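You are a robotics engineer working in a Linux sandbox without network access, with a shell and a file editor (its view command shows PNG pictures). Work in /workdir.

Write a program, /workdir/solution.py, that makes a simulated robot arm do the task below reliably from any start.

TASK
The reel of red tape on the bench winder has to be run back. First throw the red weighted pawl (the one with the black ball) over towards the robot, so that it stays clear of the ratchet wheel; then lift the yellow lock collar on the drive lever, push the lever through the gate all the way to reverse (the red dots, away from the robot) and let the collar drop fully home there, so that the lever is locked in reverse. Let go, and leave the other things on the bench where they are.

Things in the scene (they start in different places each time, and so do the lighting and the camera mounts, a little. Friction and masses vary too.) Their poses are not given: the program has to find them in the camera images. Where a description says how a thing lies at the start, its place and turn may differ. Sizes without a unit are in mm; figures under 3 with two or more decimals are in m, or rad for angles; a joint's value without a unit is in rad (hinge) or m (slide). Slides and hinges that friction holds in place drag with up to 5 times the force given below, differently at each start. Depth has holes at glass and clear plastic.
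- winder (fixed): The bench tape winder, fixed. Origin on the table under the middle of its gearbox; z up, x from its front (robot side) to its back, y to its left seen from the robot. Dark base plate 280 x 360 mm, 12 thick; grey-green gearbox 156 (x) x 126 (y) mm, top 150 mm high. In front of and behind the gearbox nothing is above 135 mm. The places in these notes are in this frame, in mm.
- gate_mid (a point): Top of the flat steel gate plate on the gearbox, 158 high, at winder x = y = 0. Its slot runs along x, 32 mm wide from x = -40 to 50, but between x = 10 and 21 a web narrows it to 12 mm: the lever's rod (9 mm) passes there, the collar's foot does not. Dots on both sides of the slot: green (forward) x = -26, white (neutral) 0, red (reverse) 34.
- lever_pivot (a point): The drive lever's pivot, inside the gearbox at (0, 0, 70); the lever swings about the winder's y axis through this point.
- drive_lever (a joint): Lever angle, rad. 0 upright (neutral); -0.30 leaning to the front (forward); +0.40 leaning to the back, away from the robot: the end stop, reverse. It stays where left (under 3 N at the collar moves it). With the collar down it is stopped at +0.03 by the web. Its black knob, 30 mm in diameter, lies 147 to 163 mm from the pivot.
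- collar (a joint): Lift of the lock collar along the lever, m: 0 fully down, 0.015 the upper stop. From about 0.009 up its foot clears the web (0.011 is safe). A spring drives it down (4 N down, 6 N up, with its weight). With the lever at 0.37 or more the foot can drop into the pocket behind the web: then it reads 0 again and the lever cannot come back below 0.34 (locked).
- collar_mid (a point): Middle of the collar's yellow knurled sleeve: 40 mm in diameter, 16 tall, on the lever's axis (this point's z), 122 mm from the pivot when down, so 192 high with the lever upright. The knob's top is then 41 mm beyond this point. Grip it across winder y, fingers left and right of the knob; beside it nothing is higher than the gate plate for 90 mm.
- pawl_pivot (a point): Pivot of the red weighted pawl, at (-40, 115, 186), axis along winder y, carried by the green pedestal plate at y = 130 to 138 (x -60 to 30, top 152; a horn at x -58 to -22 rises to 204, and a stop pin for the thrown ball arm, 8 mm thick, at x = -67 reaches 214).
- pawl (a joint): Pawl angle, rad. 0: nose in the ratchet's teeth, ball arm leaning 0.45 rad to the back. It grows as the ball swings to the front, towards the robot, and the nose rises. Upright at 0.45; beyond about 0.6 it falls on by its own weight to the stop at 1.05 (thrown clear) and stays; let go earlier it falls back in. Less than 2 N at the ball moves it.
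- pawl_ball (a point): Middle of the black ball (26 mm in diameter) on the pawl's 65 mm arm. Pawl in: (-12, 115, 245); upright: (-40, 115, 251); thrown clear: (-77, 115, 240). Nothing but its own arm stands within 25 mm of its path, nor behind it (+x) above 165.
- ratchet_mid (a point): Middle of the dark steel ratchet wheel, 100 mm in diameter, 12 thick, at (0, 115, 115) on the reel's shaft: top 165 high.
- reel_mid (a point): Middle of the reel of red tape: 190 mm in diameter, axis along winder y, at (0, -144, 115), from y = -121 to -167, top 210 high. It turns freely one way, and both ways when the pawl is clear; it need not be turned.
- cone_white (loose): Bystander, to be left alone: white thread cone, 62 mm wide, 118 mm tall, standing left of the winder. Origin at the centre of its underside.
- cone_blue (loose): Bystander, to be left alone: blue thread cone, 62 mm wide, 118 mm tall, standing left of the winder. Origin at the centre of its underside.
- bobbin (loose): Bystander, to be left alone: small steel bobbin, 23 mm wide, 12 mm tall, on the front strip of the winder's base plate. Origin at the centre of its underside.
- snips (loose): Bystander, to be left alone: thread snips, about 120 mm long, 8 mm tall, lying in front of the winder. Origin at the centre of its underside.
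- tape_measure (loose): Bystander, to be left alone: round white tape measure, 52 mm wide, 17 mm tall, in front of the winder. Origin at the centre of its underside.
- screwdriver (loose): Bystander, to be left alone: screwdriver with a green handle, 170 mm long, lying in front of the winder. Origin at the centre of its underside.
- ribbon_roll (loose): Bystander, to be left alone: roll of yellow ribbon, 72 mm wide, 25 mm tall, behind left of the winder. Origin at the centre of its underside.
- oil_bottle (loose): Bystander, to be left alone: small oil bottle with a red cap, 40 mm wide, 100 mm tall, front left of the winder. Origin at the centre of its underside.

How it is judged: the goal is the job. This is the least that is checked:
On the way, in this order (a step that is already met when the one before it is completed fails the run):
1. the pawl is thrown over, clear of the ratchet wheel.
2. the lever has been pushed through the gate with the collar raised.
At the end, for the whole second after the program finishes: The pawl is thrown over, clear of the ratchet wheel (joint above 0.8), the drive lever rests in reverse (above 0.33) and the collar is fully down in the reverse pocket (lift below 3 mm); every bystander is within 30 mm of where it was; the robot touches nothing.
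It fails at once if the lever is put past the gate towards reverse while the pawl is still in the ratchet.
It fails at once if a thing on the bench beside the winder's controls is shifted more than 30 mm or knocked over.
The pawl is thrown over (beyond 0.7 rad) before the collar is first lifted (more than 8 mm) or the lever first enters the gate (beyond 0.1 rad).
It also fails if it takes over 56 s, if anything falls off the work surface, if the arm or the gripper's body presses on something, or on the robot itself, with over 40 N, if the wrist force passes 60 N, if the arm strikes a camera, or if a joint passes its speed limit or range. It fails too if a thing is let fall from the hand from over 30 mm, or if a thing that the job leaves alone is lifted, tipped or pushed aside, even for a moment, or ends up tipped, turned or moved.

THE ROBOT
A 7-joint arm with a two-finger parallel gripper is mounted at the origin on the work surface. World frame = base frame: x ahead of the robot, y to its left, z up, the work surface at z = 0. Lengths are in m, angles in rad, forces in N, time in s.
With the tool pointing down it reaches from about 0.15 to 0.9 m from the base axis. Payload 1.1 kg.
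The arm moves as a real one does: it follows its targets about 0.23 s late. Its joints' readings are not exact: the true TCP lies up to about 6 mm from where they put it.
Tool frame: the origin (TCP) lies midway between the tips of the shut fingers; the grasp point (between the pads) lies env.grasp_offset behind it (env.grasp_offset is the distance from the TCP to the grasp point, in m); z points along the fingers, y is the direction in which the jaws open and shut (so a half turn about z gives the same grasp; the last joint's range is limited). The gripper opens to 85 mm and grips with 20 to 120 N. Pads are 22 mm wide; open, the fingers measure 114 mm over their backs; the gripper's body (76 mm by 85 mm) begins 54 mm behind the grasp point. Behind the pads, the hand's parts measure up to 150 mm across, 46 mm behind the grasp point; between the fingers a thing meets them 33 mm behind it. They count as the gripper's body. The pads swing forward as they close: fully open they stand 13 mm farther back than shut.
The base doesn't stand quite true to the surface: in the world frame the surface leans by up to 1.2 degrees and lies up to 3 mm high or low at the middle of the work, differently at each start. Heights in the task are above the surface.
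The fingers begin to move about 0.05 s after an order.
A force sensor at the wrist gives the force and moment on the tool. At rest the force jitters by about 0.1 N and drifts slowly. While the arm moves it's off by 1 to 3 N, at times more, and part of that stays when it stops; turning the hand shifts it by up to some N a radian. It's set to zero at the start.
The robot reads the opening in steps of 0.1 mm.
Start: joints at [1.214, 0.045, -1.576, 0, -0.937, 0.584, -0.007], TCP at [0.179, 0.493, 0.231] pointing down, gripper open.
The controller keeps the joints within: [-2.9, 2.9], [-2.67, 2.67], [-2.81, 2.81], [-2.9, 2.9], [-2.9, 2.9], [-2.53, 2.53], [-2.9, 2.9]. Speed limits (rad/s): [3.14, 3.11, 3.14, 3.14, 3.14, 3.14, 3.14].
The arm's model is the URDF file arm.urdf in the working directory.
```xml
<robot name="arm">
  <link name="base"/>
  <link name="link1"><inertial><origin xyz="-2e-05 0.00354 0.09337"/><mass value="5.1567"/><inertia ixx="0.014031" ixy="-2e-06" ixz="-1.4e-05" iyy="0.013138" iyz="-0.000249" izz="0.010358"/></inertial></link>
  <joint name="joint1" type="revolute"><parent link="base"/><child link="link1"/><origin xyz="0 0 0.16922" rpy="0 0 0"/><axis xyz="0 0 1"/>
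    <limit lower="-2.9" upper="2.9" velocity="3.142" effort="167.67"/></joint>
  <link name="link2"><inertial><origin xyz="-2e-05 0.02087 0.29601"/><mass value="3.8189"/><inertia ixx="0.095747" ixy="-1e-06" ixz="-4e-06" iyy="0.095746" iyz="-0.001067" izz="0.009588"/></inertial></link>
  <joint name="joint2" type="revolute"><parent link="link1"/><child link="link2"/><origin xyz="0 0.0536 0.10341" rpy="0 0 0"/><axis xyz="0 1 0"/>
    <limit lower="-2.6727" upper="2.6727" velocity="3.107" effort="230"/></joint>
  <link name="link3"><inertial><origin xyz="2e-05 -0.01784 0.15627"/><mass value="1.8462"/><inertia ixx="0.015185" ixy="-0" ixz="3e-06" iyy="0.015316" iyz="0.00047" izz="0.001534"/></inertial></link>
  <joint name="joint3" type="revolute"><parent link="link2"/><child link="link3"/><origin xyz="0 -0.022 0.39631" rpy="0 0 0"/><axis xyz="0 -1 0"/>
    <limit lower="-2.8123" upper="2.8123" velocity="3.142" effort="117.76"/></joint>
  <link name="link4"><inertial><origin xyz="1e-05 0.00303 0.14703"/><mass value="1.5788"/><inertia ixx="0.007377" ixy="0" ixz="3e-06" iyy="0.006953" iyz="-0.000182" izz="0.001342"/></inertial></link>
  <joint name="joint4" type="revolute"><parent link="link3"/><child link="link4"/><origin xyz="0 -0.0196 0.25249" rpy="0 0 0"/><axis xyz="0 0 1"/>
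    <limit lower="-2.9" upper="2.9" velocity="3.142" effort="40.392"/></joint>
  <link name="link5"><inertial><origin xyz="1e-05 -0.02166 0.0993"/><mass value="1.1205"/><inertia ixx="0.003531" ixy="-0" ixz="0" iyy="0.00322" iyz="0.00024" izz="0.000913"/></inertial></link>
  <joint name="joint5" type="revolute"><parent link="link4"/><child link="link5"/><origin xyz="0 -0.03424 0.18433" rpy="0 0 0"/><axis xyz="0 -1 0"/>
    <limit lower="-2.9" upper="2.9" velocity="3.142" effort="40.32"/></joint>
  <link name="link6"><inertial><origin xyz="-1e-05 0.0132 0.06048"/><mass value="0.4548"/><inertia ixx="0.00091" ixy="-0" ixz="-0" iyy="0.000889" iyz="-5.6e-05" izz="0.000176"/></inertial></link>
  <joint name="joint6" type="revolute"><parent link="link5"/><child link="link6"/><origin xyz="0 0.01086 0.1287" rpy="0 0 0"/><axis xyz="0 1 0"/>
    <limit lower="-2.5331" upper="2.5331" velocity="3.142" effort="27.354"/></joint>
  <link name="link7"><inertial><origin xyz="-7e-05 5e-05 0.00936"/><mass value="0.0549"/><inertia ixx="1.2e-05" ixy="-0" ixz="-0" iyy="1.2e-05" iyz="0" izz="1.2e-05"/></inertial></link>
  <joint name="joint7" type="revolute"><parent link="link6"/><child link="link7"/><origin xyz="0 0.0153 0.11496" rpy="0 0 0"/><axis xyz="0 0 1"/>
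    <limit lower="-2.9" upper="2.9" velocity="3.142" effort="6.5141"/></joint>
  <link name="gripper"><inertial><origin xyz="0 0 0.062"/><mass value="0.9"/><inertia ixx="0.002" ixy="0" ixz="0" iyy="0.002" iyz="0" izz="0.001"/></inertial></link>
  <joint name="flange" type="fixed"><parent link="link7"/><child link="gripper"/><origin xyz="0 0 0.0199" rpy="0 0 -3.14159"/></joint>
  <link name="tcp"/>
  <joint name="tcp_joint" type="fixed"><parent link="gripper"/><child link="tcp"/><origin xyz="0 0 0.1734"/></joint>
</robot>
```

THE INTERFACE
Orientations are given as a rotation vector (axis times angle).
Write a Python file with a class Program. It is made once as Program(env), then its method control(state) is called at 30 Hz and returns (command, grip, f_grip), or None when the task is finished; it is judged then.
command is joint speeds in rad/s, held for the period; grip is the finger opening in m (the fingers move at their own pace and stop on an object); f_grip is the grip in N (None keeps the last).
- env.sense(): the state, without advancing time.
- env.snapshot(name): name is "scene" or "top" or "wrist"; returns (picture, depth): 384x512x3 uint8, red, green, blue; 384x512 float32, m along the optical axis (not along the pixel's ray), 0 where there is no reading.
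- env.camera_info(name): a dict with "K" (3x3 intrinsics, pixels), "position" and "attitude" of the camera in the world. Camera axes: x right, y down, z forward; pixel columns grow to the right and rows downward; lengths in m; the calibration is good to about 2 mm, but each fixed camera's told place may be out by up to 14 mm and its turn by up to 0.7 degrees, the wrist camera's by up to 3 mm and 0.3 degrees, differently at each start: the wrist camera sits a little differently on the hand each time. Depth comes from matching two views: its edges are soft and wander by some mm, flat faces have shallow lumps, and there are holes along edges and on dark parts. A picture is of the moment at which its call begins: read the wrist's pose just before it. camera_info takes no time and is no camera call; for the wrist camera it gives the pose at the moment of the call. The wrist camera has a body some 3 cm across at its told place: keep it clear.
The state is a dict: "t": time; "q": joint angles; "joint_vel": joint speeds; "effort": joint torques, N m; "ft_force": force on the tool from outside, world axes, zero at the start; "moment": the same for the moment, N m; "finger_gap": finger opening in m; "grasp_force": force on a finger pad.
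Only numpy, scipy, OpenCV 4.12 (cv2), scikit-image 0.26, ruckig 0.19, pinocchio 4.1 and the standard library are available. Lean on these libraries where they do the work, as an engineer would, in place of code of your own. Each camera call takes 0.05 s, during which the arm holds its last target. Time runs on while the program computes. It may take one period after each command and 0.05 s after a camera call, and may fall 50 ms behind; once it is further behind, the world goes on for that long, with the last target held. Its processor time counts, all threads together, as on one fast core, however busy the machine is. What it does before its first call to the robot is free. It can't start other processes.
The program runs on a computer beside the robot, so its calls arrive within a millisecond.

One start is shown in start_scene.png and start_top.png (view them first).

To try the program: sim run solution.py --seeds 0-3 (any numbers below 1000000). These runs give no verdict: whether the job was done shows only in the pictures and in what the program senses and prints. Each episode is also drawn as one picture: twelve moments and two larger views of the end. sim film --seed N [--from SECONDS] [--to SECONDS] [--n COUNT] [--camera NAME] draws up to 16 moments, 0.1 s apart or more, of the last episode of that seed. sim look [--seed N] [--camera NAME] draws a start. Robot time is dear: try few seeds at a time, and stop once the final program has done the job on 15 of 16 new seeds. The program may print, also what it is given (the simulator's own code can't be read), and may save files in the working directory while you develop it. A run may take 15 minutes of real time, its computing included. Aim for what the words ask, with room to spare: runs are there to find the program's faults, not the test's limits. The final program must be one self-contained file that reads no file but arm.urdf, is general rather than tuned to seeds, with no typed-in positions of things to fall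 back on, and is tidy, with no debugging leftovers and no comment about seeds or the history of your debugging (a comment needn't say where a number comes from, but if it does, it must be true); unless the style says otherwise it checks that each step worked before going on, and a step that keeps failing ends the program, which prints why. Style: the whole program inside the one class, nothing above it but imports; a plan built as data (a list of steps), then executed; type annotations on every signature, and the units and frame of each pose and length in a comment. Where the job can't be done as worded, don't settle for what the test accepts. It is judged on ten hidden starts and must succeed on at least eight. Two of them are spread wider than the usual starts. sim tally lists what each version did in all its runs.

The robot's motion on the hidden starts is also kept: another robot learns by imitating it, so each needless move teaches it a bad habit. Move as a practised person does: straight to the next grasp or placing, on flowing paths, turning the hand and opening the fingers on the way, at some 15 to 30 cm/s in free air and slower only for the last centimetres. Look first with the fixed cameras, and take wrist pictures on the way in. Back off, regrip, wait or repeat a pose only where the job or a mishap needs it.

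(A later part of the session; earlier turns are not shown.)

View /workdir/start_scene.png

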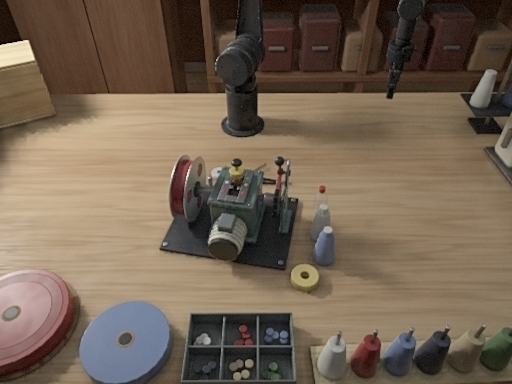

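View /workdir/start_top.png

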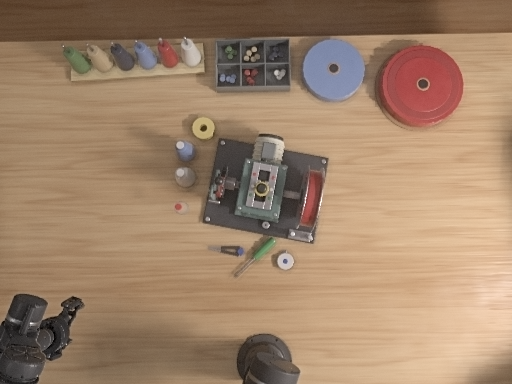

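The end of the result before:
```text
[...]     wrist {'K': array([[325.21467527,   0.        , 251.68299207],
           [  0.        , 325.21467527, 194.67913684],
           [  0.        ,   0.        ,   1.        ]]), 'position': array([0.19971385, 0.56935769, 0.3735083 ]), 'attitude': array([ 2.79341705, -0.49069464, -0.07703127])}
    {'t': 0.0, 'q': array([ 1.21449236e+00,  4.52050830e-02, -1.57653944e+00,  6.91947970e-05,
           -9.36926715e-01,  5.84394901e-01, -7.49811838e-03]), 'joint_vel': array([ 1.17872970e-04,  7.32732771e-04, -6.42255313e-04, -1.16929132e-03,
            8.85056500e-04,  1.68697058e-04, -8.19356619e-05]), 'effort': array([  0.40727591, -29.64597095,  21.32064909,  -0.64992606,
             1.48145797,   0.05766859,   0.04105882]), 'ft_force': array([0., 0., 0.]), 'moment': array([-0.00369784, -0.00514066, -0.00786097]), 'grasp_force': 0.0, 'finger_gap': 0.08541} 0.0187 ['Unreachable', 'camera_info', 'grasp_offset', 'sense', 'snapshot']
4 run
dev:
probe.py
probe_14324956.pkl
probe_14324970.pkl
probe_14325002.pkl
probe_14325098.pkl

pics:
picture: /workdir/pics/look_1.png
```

```bash
cd /workdir; cat > dev/v.py <<'E'
import pickle,glob,numpy as np,cv2
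from scipy.spatial.transform import Rotation as R
def cloud(z,ci):
    K=ci['K'];v,u=np.mgrid[:384,:512]
    P=np.dstack([(u-K[0,2])/K[0,0]*z,(v-K[1,2])/K[1,1]*z,z])
    return P@R.from_rotvec(ci['attitude']).as_matrix().T+ci['position']
if __name__=='__main__':
  rows=[]
  for f in sorted(glob.glob('dev/probe_*.pkl')):
    d=pickle.load(open(f,'rb'));row=[]
    for n,(cx,cy) in (('top',(260,190)),('scene',(240,210))):
        p,z,ci=d[n];W=cloud(z,ci)
        h=cv2.applyColorMap(np.clip(W[...,2]/0.27*255,0,255).astype('u1'),cv2.COLORMAP_TURBO);h[z==0]=0
        for im in (p[...,::-1],h):
            row.append(cv2.resize(im[cy-100:cy+100,cx-110:cx+110],None,fx=2.2,fy=2.2,interpolation=cv2.INTER_CUBIC))
    rows.append(np.hstack(row))
  cv2.imwrite('dev/a.png',np.vstack(rows))
E
python dev/v.py
```

View /workdir/dev/a.png

View /workdir/pics/look_1.png

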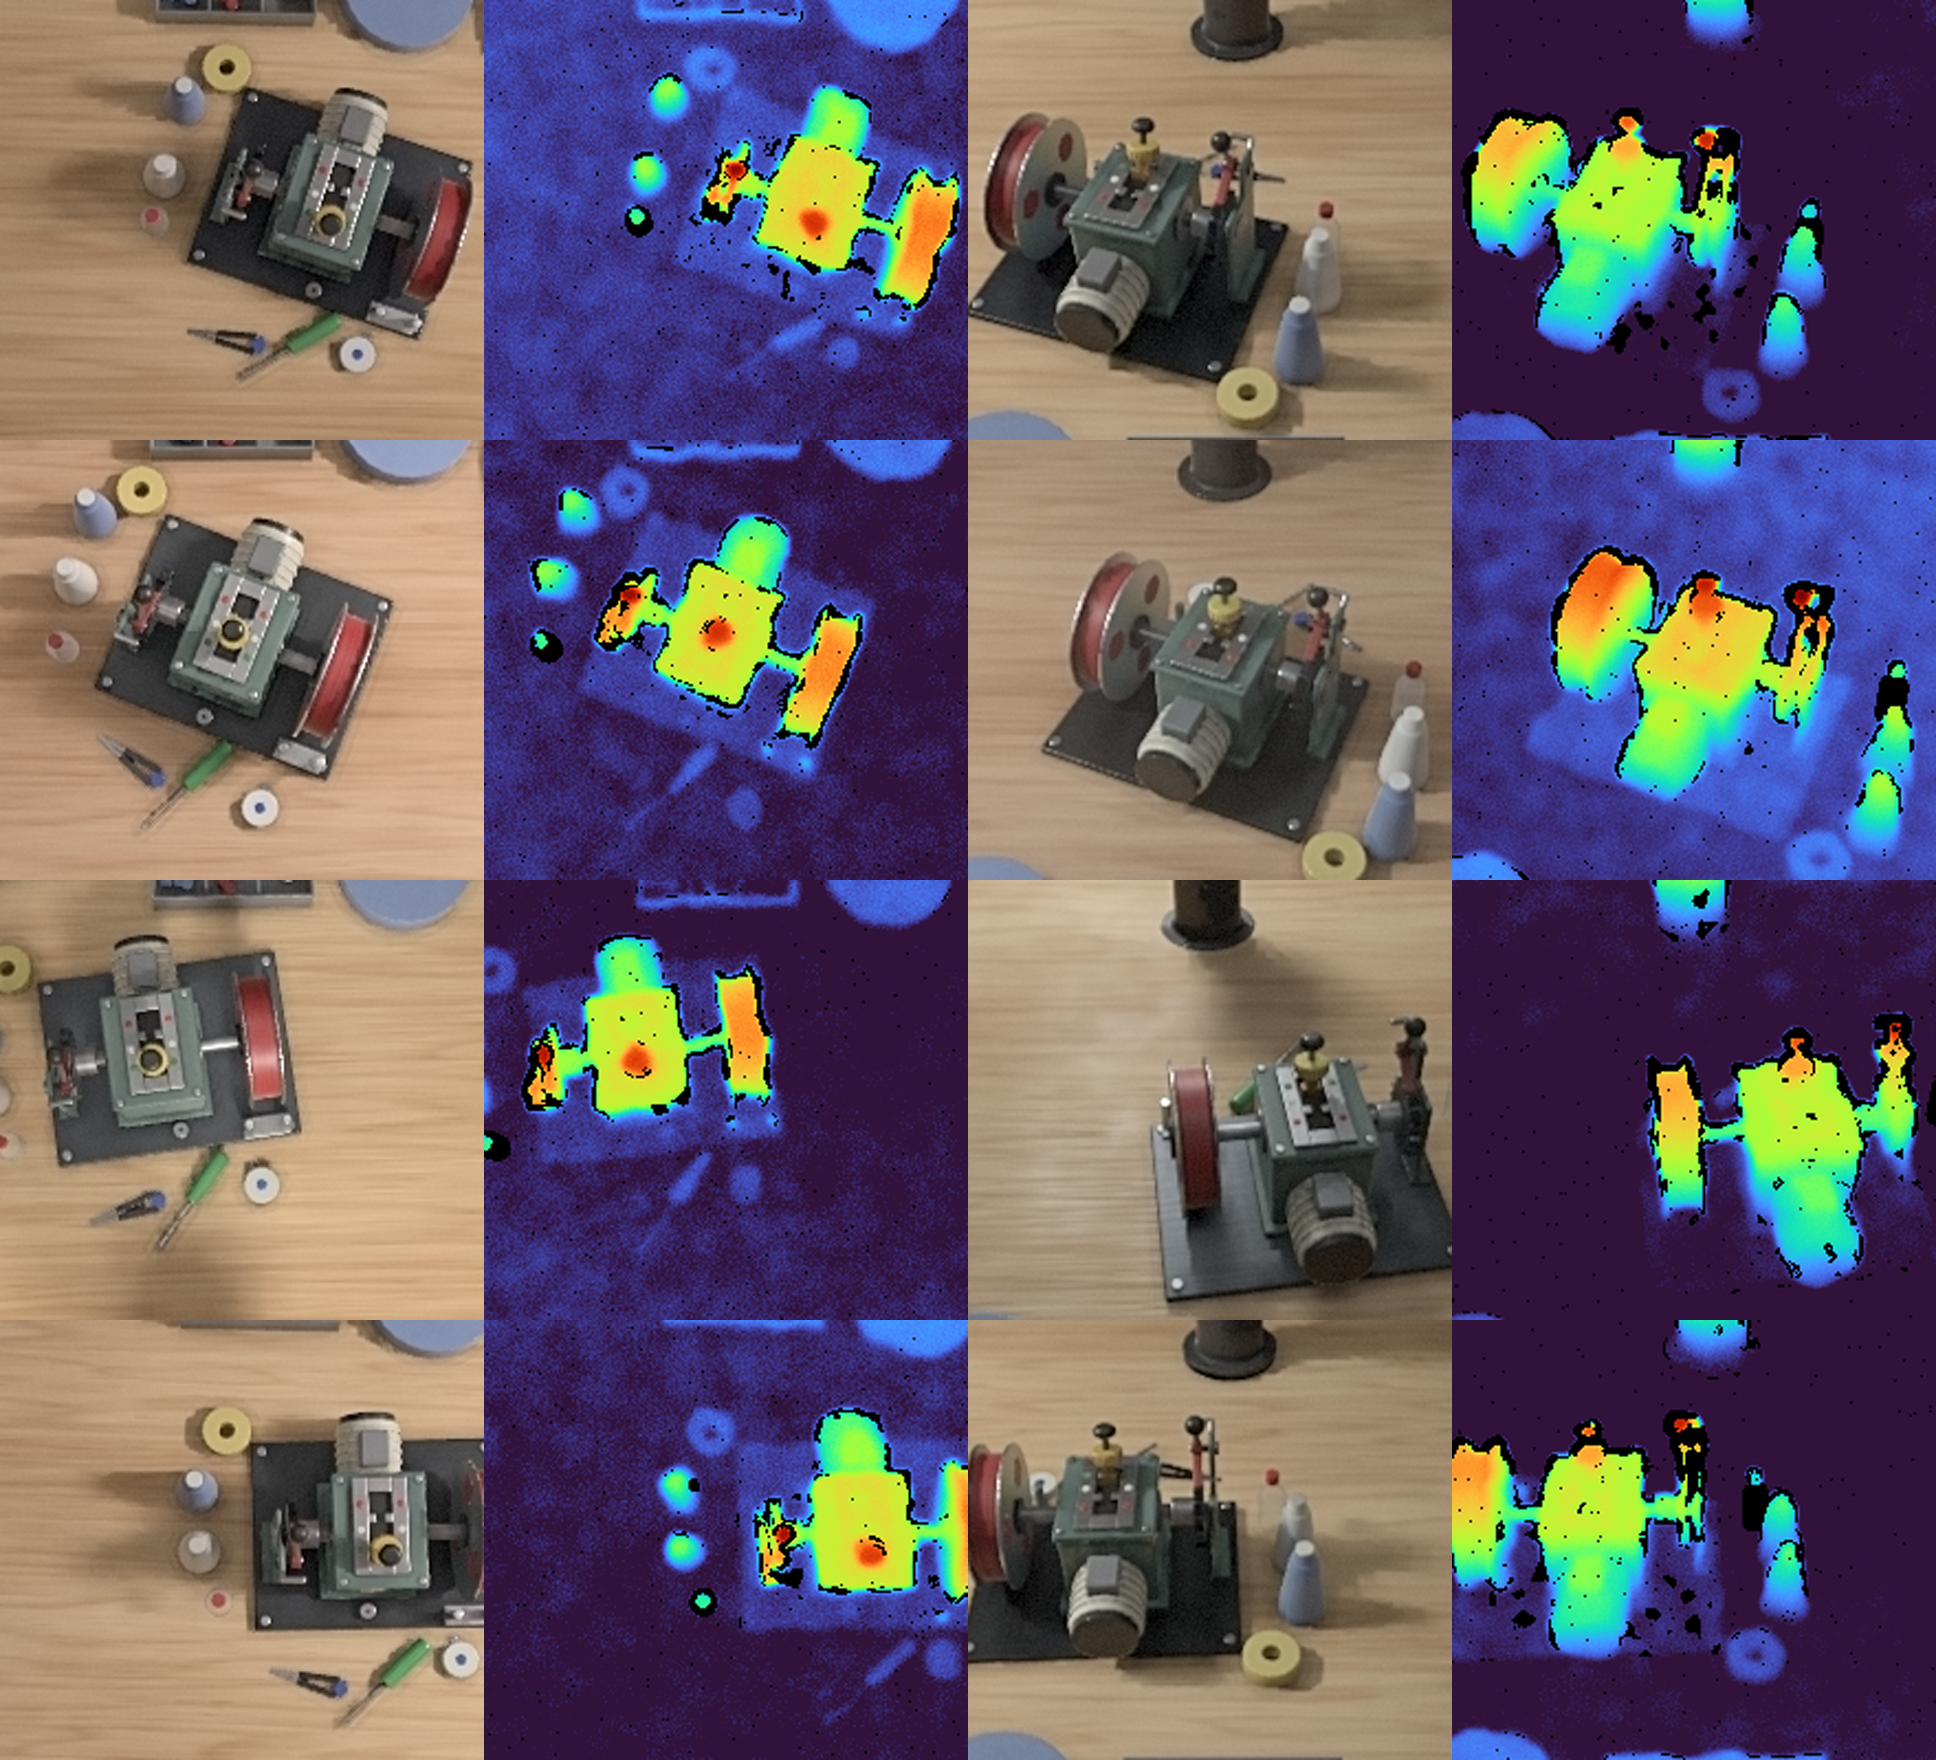

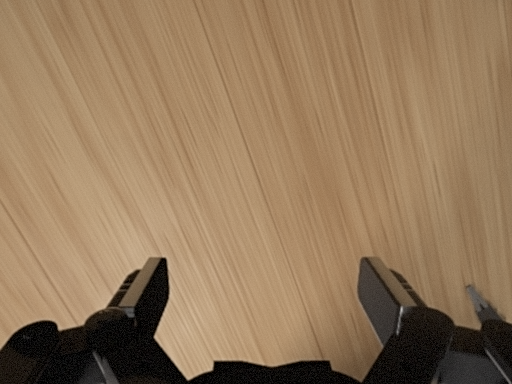

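```bash
cd /workdir; cat > dev/core.py <<'E'
import numpy as np, cv2, pinocchio as pin, pickle, time
from ruckig import Ruckig, InputParameter, OutputParameter, Result, Synchronization
from scipy.spatial.transform import Rotation
class Program:
    DT=1/30
    def __init__(self, env):
        self.env=env
        self.model=pin.buildModelFromUrdf('arm.urdf'); self.data=self.model.createData(); self.tcp=self.model.getFrameId('tcp')
        self.run=None; self.grip=0.085; self.log=[]; self.pics=[]
    def fk(self,q):
        pin.framesForwardKinematics(self.model,self.data,q); return self.data.oMf[self.tcp].copy()
    def cloud(self,z,ci,step=1):
        K=ci['K'];v,u=np.mgrid[:384:step,:512:step]; z=z[::step,::step]
        P=np.dstack([(u-K[0,2])/K[0,0]*z,(v-K[1,2])/K[1,1]*z,z])
        return P@Rotation.from_rotvec(ci['attitude']).as_matrix().T+ci['position']
    def coarse(self,z,ci):
        P=self.cloud(z,ci)[z>0]
        P=P[(P[:,0]>0.15)&(P[:,0]<1.0)&(abs(P[:,1])<0.55)]
        S=P[::13]; c=np.array([0,0,np.median(S[:,2])]); A=np.c_[S[:,:2],np.ones(len(S))]
        for tol in (0.03,0.012,0.006):
            m=abs(S[:,2]-A@c)<tol; c=np.linalg.lstsq(A[m],S[m,2],rcond=None)[0]
        h=P[:,2]-P[:,:2]@c[:2]-c[2]
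        cell=0.005; o=np.array([0.15,-0.55]); ij=((P[:,:2]-o)/cell).astype(int)
        H=np.zeros((170,220),'f4'); H[ij[h>0.13,0],ij[h>0.13,1]]=1
        g=np.mgrid[-40:41,-40:41]*cell; best=(-1e9,)
        for yaw in np.arange(-1.2,1.21,0.04):
            x=np.cos(yaw)*g[0]+np.sin(yaw)*g[1]; y=-np.sin(yaw)*g[0]+np.cos(yaw)*g[1]
            T=np.where((abs(x)<0.11)&(y>-0.19)&(y<0.095),-1,0).astype('f4')
            T[((abs(x)<0.078)&(abs(y)<0.063))|((abs(x)<0.09)&(abs(y+0.144)<0.023))]=1
            s=cv2.filter2D(H,-1,T,borderType=cv2.BORDER_CONSTANT); _,mx,_,l=cv2.minMaxLoc(s)
            mx/=(T>0).sum()
            if mx>best[0]: best=(mx,o+(np.array(l[::-1])+.5)*cell,yaw)
        print(best,c)
        return np.r_[best[1],best[1]@c[:2]+c[2]],best[2]
    def R(self,yaw,tilt):
        return Rotation.from_euler('ZY',[yaw,tilt+np.pi]).as_matrix()
    def track(self,pose):
        q=self.qc.copy(); Rt=self.R(*pose[3:])
        for _ in range(3):
            M=self.fk(q); e=np.r_[pose[:3]-M.translation,pin.log3(Rt@M.rotation.T)]
            J=pin.computeFrameJacobian(self.model,self.data,q,self.tcp,pin.LOCAL_WORLD_ALIGNED)
            q+=J.T@np.linalg.solve(J@J.T+1e-5*np.eye(6),e)
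        v=(q-self.qc)/self.DT; v/=max(1,abs(v).max()/2); self.qc=self.qc+v*self.DT
        return v
    def move(self,goal,blend=0):
        i=self.inp; i.target_position=list(goal)
        while True:
            r=self.otg.update(i,self.out); self.out.pass_to_input(i)
            p=np.array(self.out.new_position); yield self.track(p)
            if r==Result.Finished or np.linalg.norm((p-goal)[:3])<blend: return
    def snap(self,tag):
        s=self.env.sense(); ci=self.env.camera_info('wrist'); p,z=self.env.snapshot('wrist'); self.pics.append((tag,p,z,ci,s))
    def wait(self,n):
        for _ in range(n): yield np.zeros(7)
    def main(self):
        self.qc=self.state['q'].copy(); M=self.fk(self.qc); print(M)
        ci=self.env.camera_info('wrist'); print('cam',M.rotation.T@(ci['position']-M.translation), M.rotation.T@Rotation.from_rotvec(ci['attitude']).as_matrix())
        ci=self.env.camera_info('top'); p,z=self.env.snapshot('top'); o,yaw=self.coarse(z,ci); self.W=(o,yaw)
        y0=np.arctan2(-M.rotation[1,0],-M.rotation[0,0]); print('yaw0',y0)
        self.otg=Ruckig(5,self.DT); i=self.inp=InputParameter(5); self.out=OutputParameter(5)
        i.current_position=[*M.translation,y0,0]; i.max_velocity=[.22,.22,.2,1.2,1]; i.max_acceleration=[.8,.8,.8,3,3]; i.max_jerk=[5,5,5,20,20]
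        Rz=Rotation.from_euler('z',yaw).as_matrix()
        w=lambda x,y,z,t=0: np.r_[o+Rz@np.array([x,y,z])/1000,yaw,t]
        self.grip=0.008
        yield from self.move(w(25,115,330),0.10); self.snap('m100')
        yield from self.move(w(25,115,330),0.03); self.snap('m30')
        yield from self.move(w(25,115,330)); yield from self.wait(20); self.snap('pawl')
        self.grip=0.062
        yield from self.move(w(-20,0,290,-0.15),0.03); self.snap('mcol')
        yield from self.move(w(-20,0,290,-0.15)); yield from self.wait(20); self.snap('col')
        print(self.qc, self.state['q']-self.qc)
        pickle.dump((self.W,self.pics,self.log),open('/workdir/dev/w_%d.pkl'%(time.time()*1000%1e8),'wb'))
    def control(self,state):
        self.state=state
        if self.run is None: self.run=self.main()
        v=next(self.run,None)
        if v is None: return None
        self.log.append((state,self.qc.copy()))
        return v,self.grip,30
E
python - <<'E'
import sys,pickle,glob,time;sys.path.insert(0,'dev')
from core import *
p=Program(None)
for f in sorted(glob.glob('dev/probe_*.pkl')):
    d=pickle.load(open(f,'rb'));t=time.process_time();p.coarse(*d['top'][1:]);print(time.process_time()-t)
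M=p.fk(d['state']['q']);print(M);ci=d['wrist'][2]
print('cam',M.rotation.T@(ci['position']-M.translation), M.rotation.T@Rotation.from_rotvec(ci['attitude']).as_matrix())
E
```

```text
(np.float64(0.8213644524236984), array([ 0.5825, -0.1125]), np.float64(-0.3199999999999992)) [0.01123539 0.01548635 0.00572193]
0.1815953010000002
(np.float64(0.8354203935599285), array([0.5875, 0.0175]), np.float64(-0.39999999999999925)) [0.00029306 0.0130554  0.0047582 ]
0.15658043399999988
(np.float64(0.8489722966934763), array([0.6075, 0.1525]), np.float64(0.12000000000000122)) [-0.01334082  0.0105239   0.00902471]
0.15344917300000005
(np.float64(0.8324420677361853), array([ 0.5425, -0.1525]), np.float64(0.040000000000001146)) [ 0.01922643 -0.00343776 -0.00728744]
0.1495434790000001
  R =
    0.341781     0.939779 -0.000578738
    0.939778    -0.341782  -0.00135683
 -0.00147292 -8.01474e-05    -0.999999
  p =  0.17927 0.492984 0.230583

cam [ 0.07855073 -0.006902   -0.14304048] [[ 9.75569515e-04 -9.53045391e-01 -3.02825907e-01]
 [ 9.99999472e-01  1.02729486e-03 -1.15235700e-05]
 [ 3.22073985e-04 -3.02825736e-01  9.53045891e-01]]
```

```bash
cd /workdir; sed -i "s/Rotation.from_euler('ZY',\[yaw,tilt+np.pi\])/Rotation.from_euler('ZYX',[yaw,tilt,np.pi])/; s/np.arctan2(-M.rotation\[1,0\],-M.rotation\[0,0\])/np.arctan2(M.rotation[1,0],M.rotation[0,0])/" dev/core.py; sim run dev/core.py --seeds 0-2
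cat > dev/v2.py <<'E'
import pickle,glob,numpy as np,cv2,sys
sys.path.insert(0,'dev');from v import cloud
rows=[]
for f in sorted(glob.glob('dev/w_*.pkl')):
    W,pics,log=pickle.load(open(f,'rb'))
    pics=[pics[i] for i in (0,1,3,4)]
    rows.append(np.hstack([p[1][...,::-1] for p in pics]))
    r=[]
    for p in pics:
        h=cv2.applyColorMap(np.clip((cloud(p[2],p[3])[...,2]-.1)/0.17*255,0,255).astype('u1'),cv2.COLORMAP_TURBO);h[p[2]==0]=0;r.append(h)
    if len(rows)<4: rows.append(np.hstack(r))
cv2.imwrite('dev/a.png',np.vstack(rows))
E
python dev/v2.py
```

View /workdir/dev/a.png

```text
seed 0: ran (6.47 s, 0.07 s of it while the program computed)
  peaks (forces smoothed over 0.04 s; joint_speed as a share of its limit): {'wrist_N': 0.84, 'joint_speed': 0.24}
  printed:
      R =
        0.341779      0.93978 -0.000584937
        0.939779     -0.34178  -0.00134341
     -0.00146243 -9.05622e-05    -0.999999
      p = 0.179264 0.492989 0.230588
    
    cam [ 0.07854941 -0.00690454 -0.14303515] [[ 9.84355480e-04 -9.53042013e-01 -3.02836512e-01]
     [ 9.99999464e-01  1.03550326e-03 -8.33174535e-06]
     [ 3.21528698e-04 -3.02836341e-01  9.53042521e-01]]
    (np.float64(0.8358608385370205), array([0.5875, 0.0175]), np.float64(-0.3599999999999992)) [7.92456163e-05 1.29757666e-02 4.65838118e-03]
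    yaw0 1.2219864828478557
    [ 0.08235088  0.01676293 -1.49206372 -0.06418712 -0.91483663  0.58233266
      0.44272334] [1.89024858e-04 3.25488222e-04 1.61381061e-03 8.35959520e-05
     3.75911427e-04 3.81958503e-04 1.54523158e-04]
seed 1: ran (6.53 s, 0.13 s of it while the program computed)
  peaks (forces smoothed over 0.04 s; joint_speed as a share of its limit): {'wrist_N': 0.7, 'joint_speed': 0.19}
  printed:
      R =
        0.341762     0.939786  -0.00059274
        0.939785    -0.341763  -0.00136043
     -0.00148109 -9.21045e-05    -0.999999
      p = 0.179255 0.492983 0.230588
    
    cam [ 0.07855185 -0.00690115 -0.14304074] [[ 9.73121956e-04 -9.53047290e-01 -3.02819940e-01]
     [ 9.99999474e-01  1.02587243e-03 -1.51360367e-05]
     [ 3.25079985e-04 -3.02819765e-01  9.53047787e-01]]
    (np.float64(0.8557347670250897), array([0.6075, 0.1525]), np.float64(0.08000000000000118)) [-0.01337401  0.01088271  0.00911601]
    yaw0 1.2220047616581011
    [ 0.263241    0.09575827 -1.41860483 -0.0273469  -0.88182656  0.59791153
      0.18371309] [2.25732797e-04 9.27983218e-05 1.41912762e-03 1.87883452e-05
     3.16722744e-04 2.78864819e-04 1.35102316e-04]
seed 2: ran (6.74 s, 0.17 s of it while the program computed)
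  peaks (forces smoothed over 0.04 s; joint_speed as a share of its limit): {'wrist_N': 0.92, 'joint_speed': 0.2}
  printed:
      R =
        0.341768     0.939784 -0.000584006
        0.939783    -0.341769  -0.00134538
     -0.00146396 -8.90321e-05    -0.999999
      p = 0.179262 0.492993 0.230594
    
    cam [ 0.07855391 -0.00690006 -0.14303796] [[ 9.70764639e-04 -9.53048726e-01 -3.02815427e-01]
     [ 9.99999477e-01  1.02260221e-03 -1.26334521e-05]
     [ 3.21700021e-04 -3.02815256e-01  9.53049221e-01]]
    (np.float64(0.8491921005385996), array([ 0.5825, -0.1125]), np.float64(-0.3199999999999992)) [0.01059358 0.01618226 0.00609811]
    yaw0 1.221998287057695
    [-0.17799393  0.01567133 -1.48194326 -0.02121159 -0.91249867  0.58298395
      0.14202609] [3.12104982e-04 1.02194072e-04 1.41281040e-03 2.88694734e-05
     3.50722973e-04 2.87005410e-04 1.31036951e-04]
seed 0 drawn, picture: /workdir/pics/film_7_0.png
seed 1 drawn, picture: /workdir/pics/film_7_1.png
seed 2 drawn, picture: /workdir/pics/film_7_2.png
3 run
```

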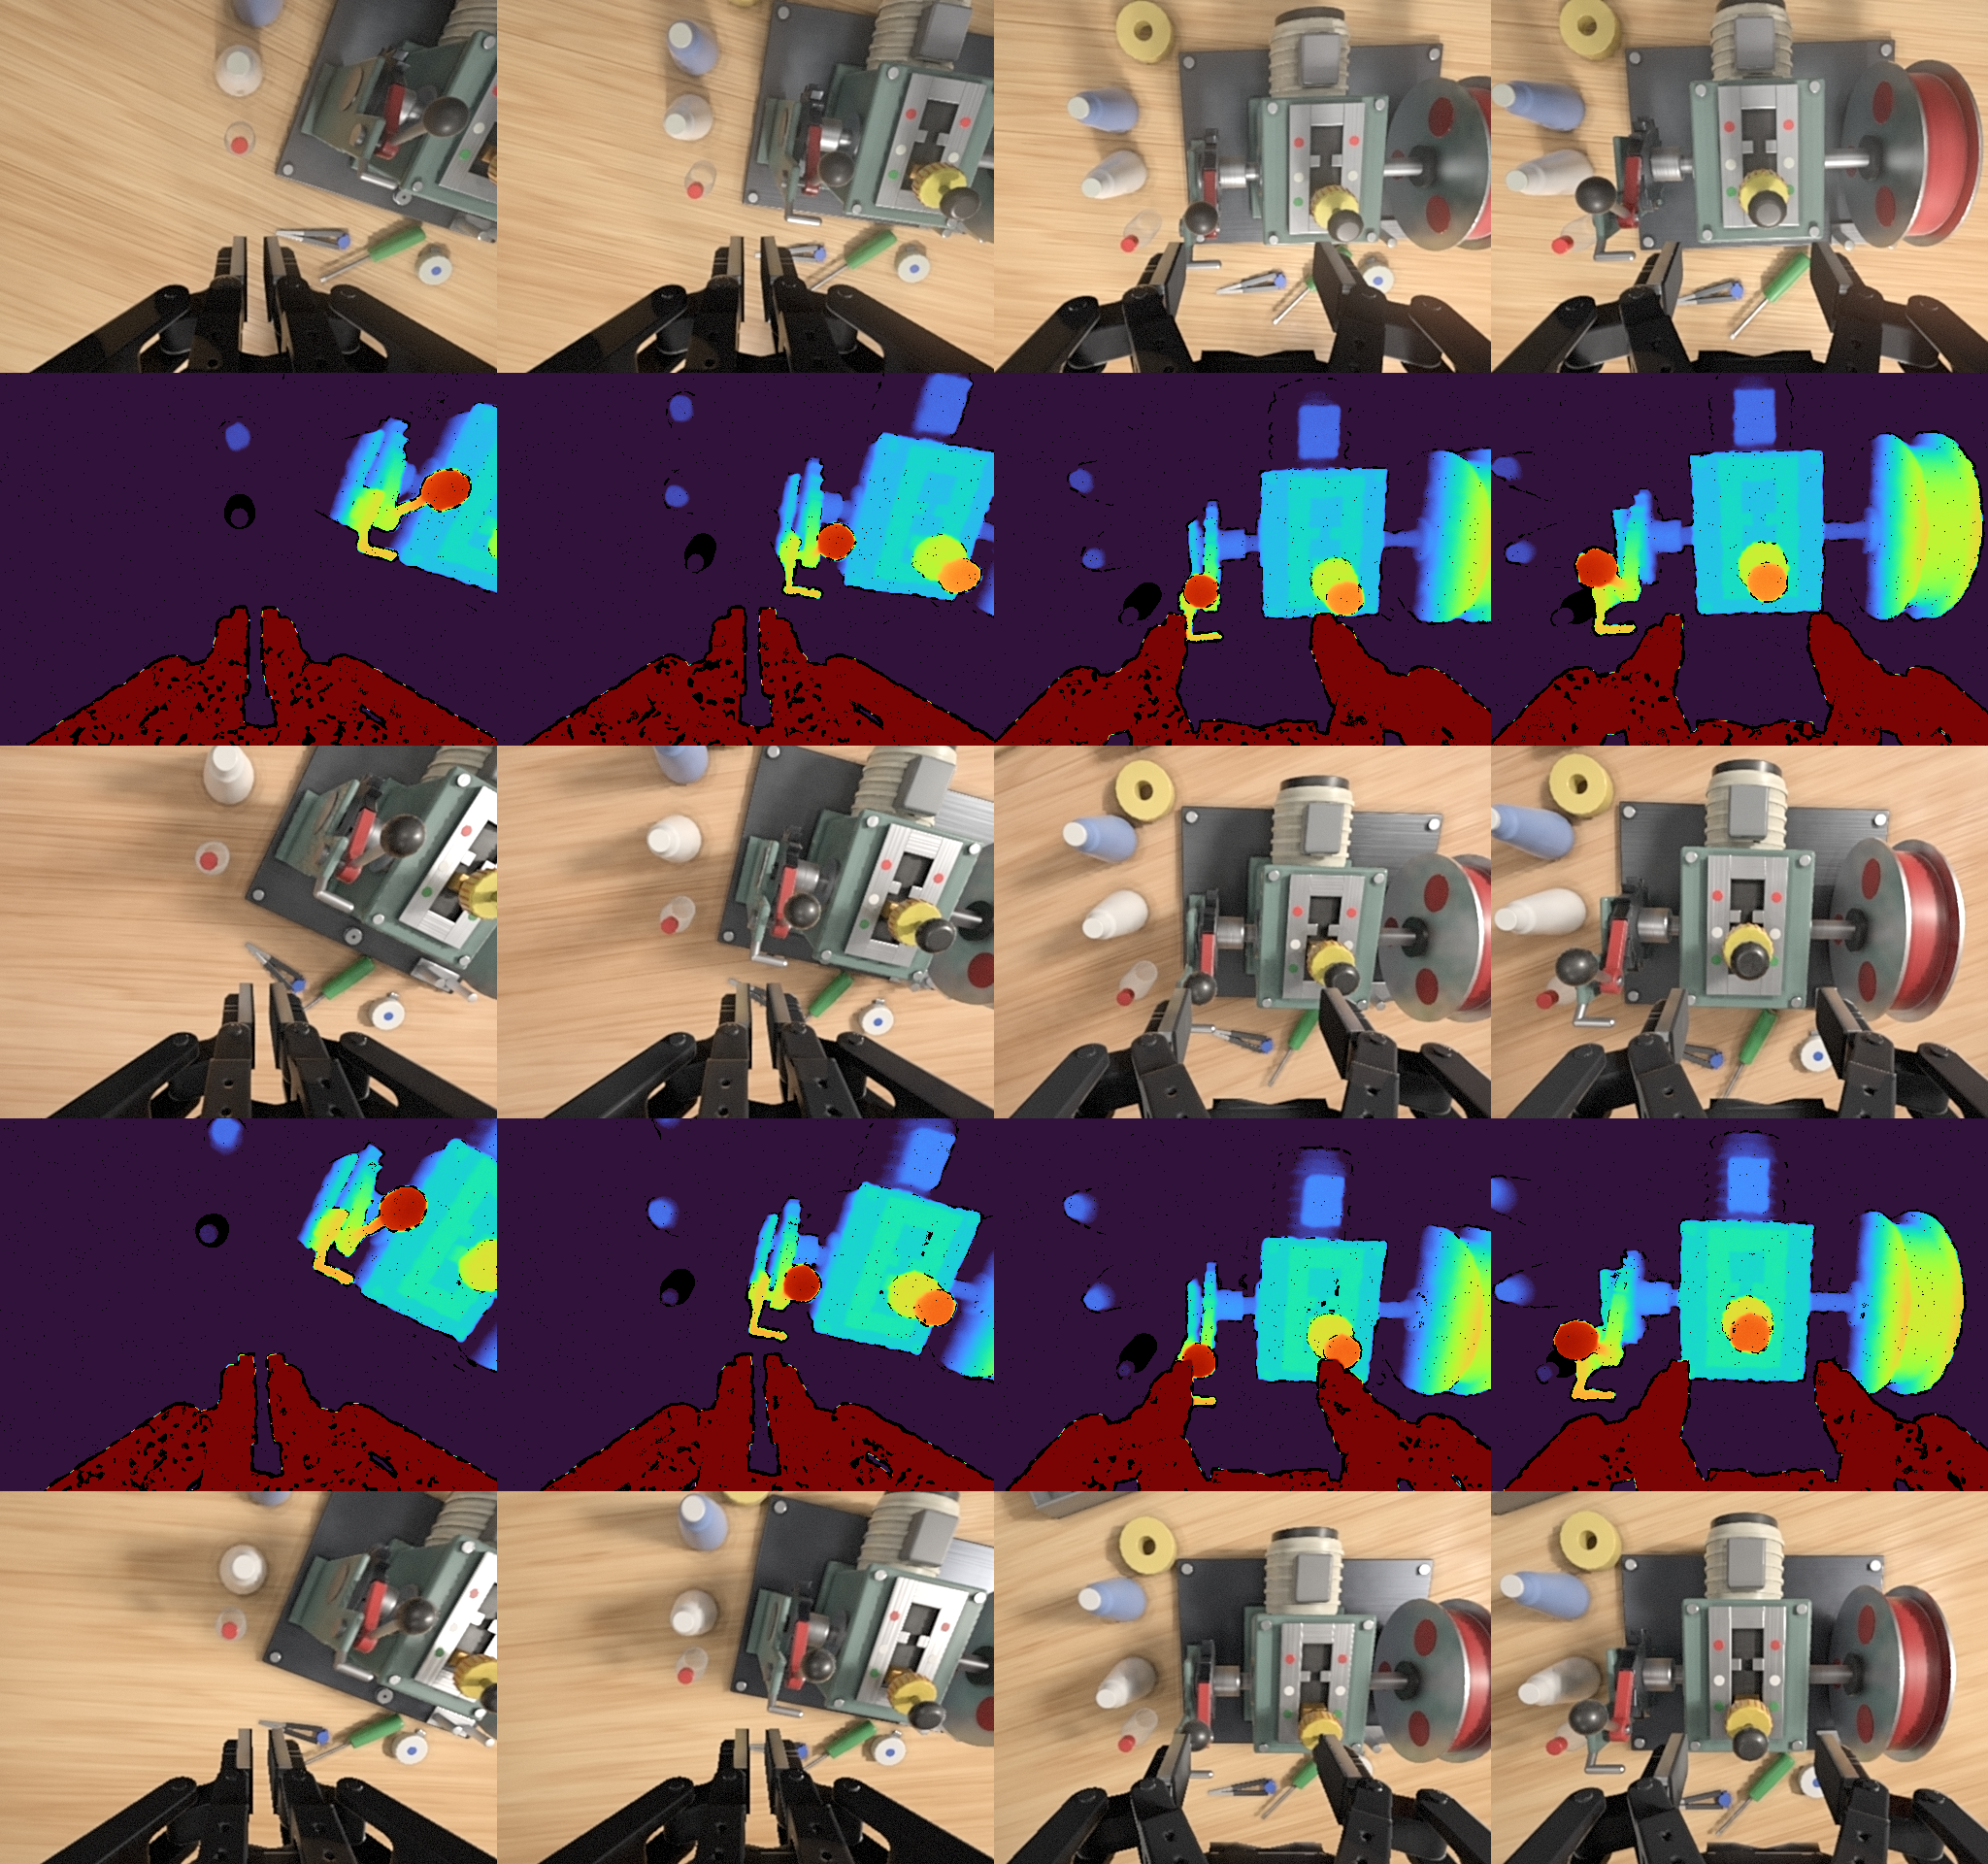

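```bash
cd /workdir; cat > dev/an.py <<'E'
import pickle,glob,numpy as np,cv2,sys
sys.path.insert(0,'dev');from v import cloud
from scipy.spatial.transform import Rotation as R
from scipy.optimize import least_squares
import matplotlib; 
E
python -c "import matplotlib" ; cat > dev/an.py <<'E'
import pickle,glob,numpy as np,cv2,sys
sys.path.insert(0,'dev');from v import cloud
from scipy.spatial.transform import Rotation as R
from scipy.optimize import least_squares
np.set_printoptions(precision=1,suppress=True,linewidth=200)
rows=[]
for f in sorted(glob.glob('dev/w_*.pkl')):
    (o,yaw),pics,log=pickle.load(open(f,'rb'));print(f)
    Rz=R.from_euler('z',yaw).as_matrix();row=[]
    for tag,p,z,ci,s in pics[1:]:
        P=((cloud(z,ci)-o)@Rz)*1000;ok=z>0
        x,y,h=P.transpose(2,0,1)
        m=ok&(abs(x)<65)&(abs(y)<60)&(abs(y)>45)&(abs(h-150)<15)
        Q=P[m];A=np.c_[Q[:,:2],np.ones(len(Q))];c=np.array([0,0,np.median(Q[:,2])])
        for t in (4,2,1.5):
            k=abs(Q[:,2]-A@c)<t;c=np.linalg.lstsq(A[k],Q[k,2],rcond=None)[0]
        hh=h-(x*c[0]+y*c[1]+c[2])
        top=ok&(abs(x)<100)&(abs(y)<85)&(hh>-4)&(hh<12)
        r=cv2.minAreaRect(P[top][:,:2].astype('f4'))
        gm=top&(hh>5)
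        pf=p.astype('f4');red=(pf[...,0]-pf[...,1]>40)&(abs(x-34)<18)&(abs(y)<45)&(abs(hh-8)<6)
        grn=(pf[...,1]-pf[...,0]>20)&(abs(x+26)<18)&(abs(y)<45)&(abs(hh-8)<6)
        print(tag,'plane',c*[1000,1000,1],'gate',np.median(hh[gm]).round(1),'rect',np.r_[r[0],r[1],r[2]])
        print('    dots',[P[k&(y*sg>0)].mean(0) for k in (red,grn) for sg in(1,-1) if (k&(y*sg>0)).any()])
        b=ok&(abs(y-115)<30)&(abs(x+30)<70)&(hh>90)&(hh<125)
        if b.sum()>50:
            B=P[b];s0=least_squares(lambda c:np.linalg.norm(B-c,axis=1)-13,B.mean(0)-[0,0,8],loss='soft_l1',f_scale=.5);print('    ball',s0.x,b.sum(),np.std(s0.fun).round(1))
        kn=ok&(abs(y)<30)&(abs(x+20)<60)&(hh>65)&(hh<95);print('    knob',P[kn].mean(0),np.percentile(h[kn],[5,50,95]))
        im=np.zeros((440,440,3),'u1');im2=im.copy();k=ok&(abs(x)<109)&(abs(y)<109)
        col=cv2.applyColorMap(np.clip((hh+20)/110*255,0,255).astype('u1'),cv2.COLORMAP_TURBO)
        for xx,yy,cc in zip(x[k],y[k],col[k]): cv2.circle(im,(int(220-2*yy),int(220-2*xx)),1,cc.tolist(),-1)
        row.append(im)
    rows.append(np.hstack(row))
cv2.imwrite('dev/a.png',np.vstack(rows))
E
python dev/an.py
```

View /workdir/dev/a.png

```text
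dev/w_14469311.pkl
m30 plane [ -9.4 -14.5 140.9] gate 8.0 rect [  3.8   1.7 172.7 160.7   0.9]
    dots [array([ 46.7,  13.4, 149.2]), array([ 48. , -40.4, 149.1]), array([-13.4,  11. , 149.9])]
    ball [ -1.1 100.1 236.6] 1004 5.7
    knob [-14.3 -11.4 219. ] [211.2 220.1 223.1]
pawl plane [ -8.8 -12.5 140.6] gate 8.1 rect [ 13.4   3.9 155.  160.8   1.4]
    dots [array([ 47.3,  13.7, 148.9]), array([ 48.2, -40.2, 149.1]), array([-12.9,  11.6, 150. ])]
    ball [ -1.1 100.4 236.5] 663 2.5
    knob [-12.5 -12.4 219.3] [210.8 220.4 222.9]
mcol plane [-13.6  -9.8 141.1] gate 8.2 rect [ 14.3 -14.  154.6 125.4   1.3]
    dots [array([ 47.5,  13.5, 149.3]), array([ 48.3, -40.3, 149.3]), array([-12.7,  11.5, 150.3])]
    ball [ -0.2 100.2 236.7] 886 3.9
    knob [-12.4 -13.4 219.9] [211.6 221.  223.2]
col plane [-14.2  -9.8 141.7] gate 8.3 rect [  8.5  -7.8 167.2 138.8   1.4]
    dots [array([ 47.8,  13.2, 150.3]), array([ 48.7, -40.7, 149.7]), array([-12.3,  11.3, 151. ]), array([-10.5, -43.8, 152.3])]
    ball [  0.2  99.7 237.5] 1233 3.5
    knob [-12.8 -15.6 220.9] [213.4 221.9 224.1]
dev/w_14469992.pkl
m30 plane [ -4.8  14.7 145. ] gate 8.0 rect [ -7.7  -0.7 153.1 153.4  88.8]
    dots [array([ 26.4,  24.7, 153.8]), array([ 24.9, -29. , 153.1]), array([-33.3,  26.7, 154.4])]
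    ball [-17.1 112.3 241.4] 1008 4.8
    knob [-17.    1.9 224.6] [214.9 226.2 228.3]
pawl plane [ -5.   13.5 144.9] gate 8.0 rect [-14.4   0.9 124.7 167.7  88.5]
    dots [array([ 27. ,  25.1, 153.5]), array([ 25.5, -28.8, 152.7]), array([-32.8,  26.7, 153.9])]
    ball [-16.2 114.1 242.4] 427 5.8
    knob [-15.    1.2 224.5] [215.  226.  228.2]
mcol plane [ -4.1  14.9 145.4] gate 8.0 rect [ -6.8  -1.  126.6 153.9  88.3]
    dots [array([ 27.1,  24.5, 154.3]), array([ 25.7, -29.2, 153.2]), array([-32.6,  26.4, 154.7])]
    ball [-16.3 112.9 242. ] 752 4.8
    knob [-14.1  -1.  225.4] [215.4 226.8 229. ]
col plane [ -2.   14.8 146.3] gate 8.0 rect [ -6.9  -1.  124.5 153.3  88.4]
    dots [array([ 27.2,  23.7, 155. ]), array([ 25.8, -30. , 154.1]), array([-32.5,  25.6, 155.5]), array([-34.5, -30. , 154.9])]
    ball [-16.2 111.5 242.7] 1308 0.6
    knob [-15.8  -2.9 226.4] [217.4 227.7 229.5]
dev/w_14470479.pkl
m30 plane [  3.9  -5.5 135.9] gate 6.4 rect [-11.7   4.3 136.2 151.4  89.4]
    dots [array([ 22.2,  23.2, 143.2]), array([ 22.2, -30.6, 142.4]), array([-37.5,  23.2, 142.9])]
    ball [-24.5 110.7 230. ] 876 4.7
    knob [-52.    0.4 209. ] [203.1 209.7 212.6]
pawl plane [  6.4  -2.7 135.7] gate 6.1 rect [-14.5  -1.  123.6 160.3  89.6]
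    dots [array([ 22.2,  24.2, 142.4]), array([ 22.4, -29.5, 141.9]), array([-37.5,  24.3, 142.3]), array([-36.1, -30.1, 142.2])]
    ball [-23.9 113.7 230.4] 374 5.0
    knob [-49.6  -0.7 208.6] [202.5 209.3 212.1]
mcol plane [  6.5  -3.4 135.7] gate 6.3 rect [-10.   -2.3 152.  122.2   0.7]
    dots [array([ 22.5,  23. , 142.2]), array([ 22.4, -30.8, 141.7]), array([-36.9,  23.1, 142.5]), array([-36.3, -31.5, 142. ])]
    ball [-23.7 112.3 230.4] 544 2.4
    knob [-46.6   8.1 210.1] [200.9 208.2 223.3]
col plane [  6.5  -5.8 135.8] gate 6.3 rect [-10.7  -2.3 153.  123.3   0.3]
    dots [array([ 23.1,  23.2, 143. ]), array([ 23.3, -30.6, 142. ]), array([-36.3,  23.1, 142.7]), array([-36.6, -31. , 142.1])]
    ball [-23.3 110.4 230. ] 1113 3.2
    knob [-50.   -4.5 209.7] [203.8 210.3 212.7]
Traceback (most recent call last):
  File "<string>", line 1, in <module>
    import matplotlib
ModuleNotFoundError: No module named 'matplotlib'
```

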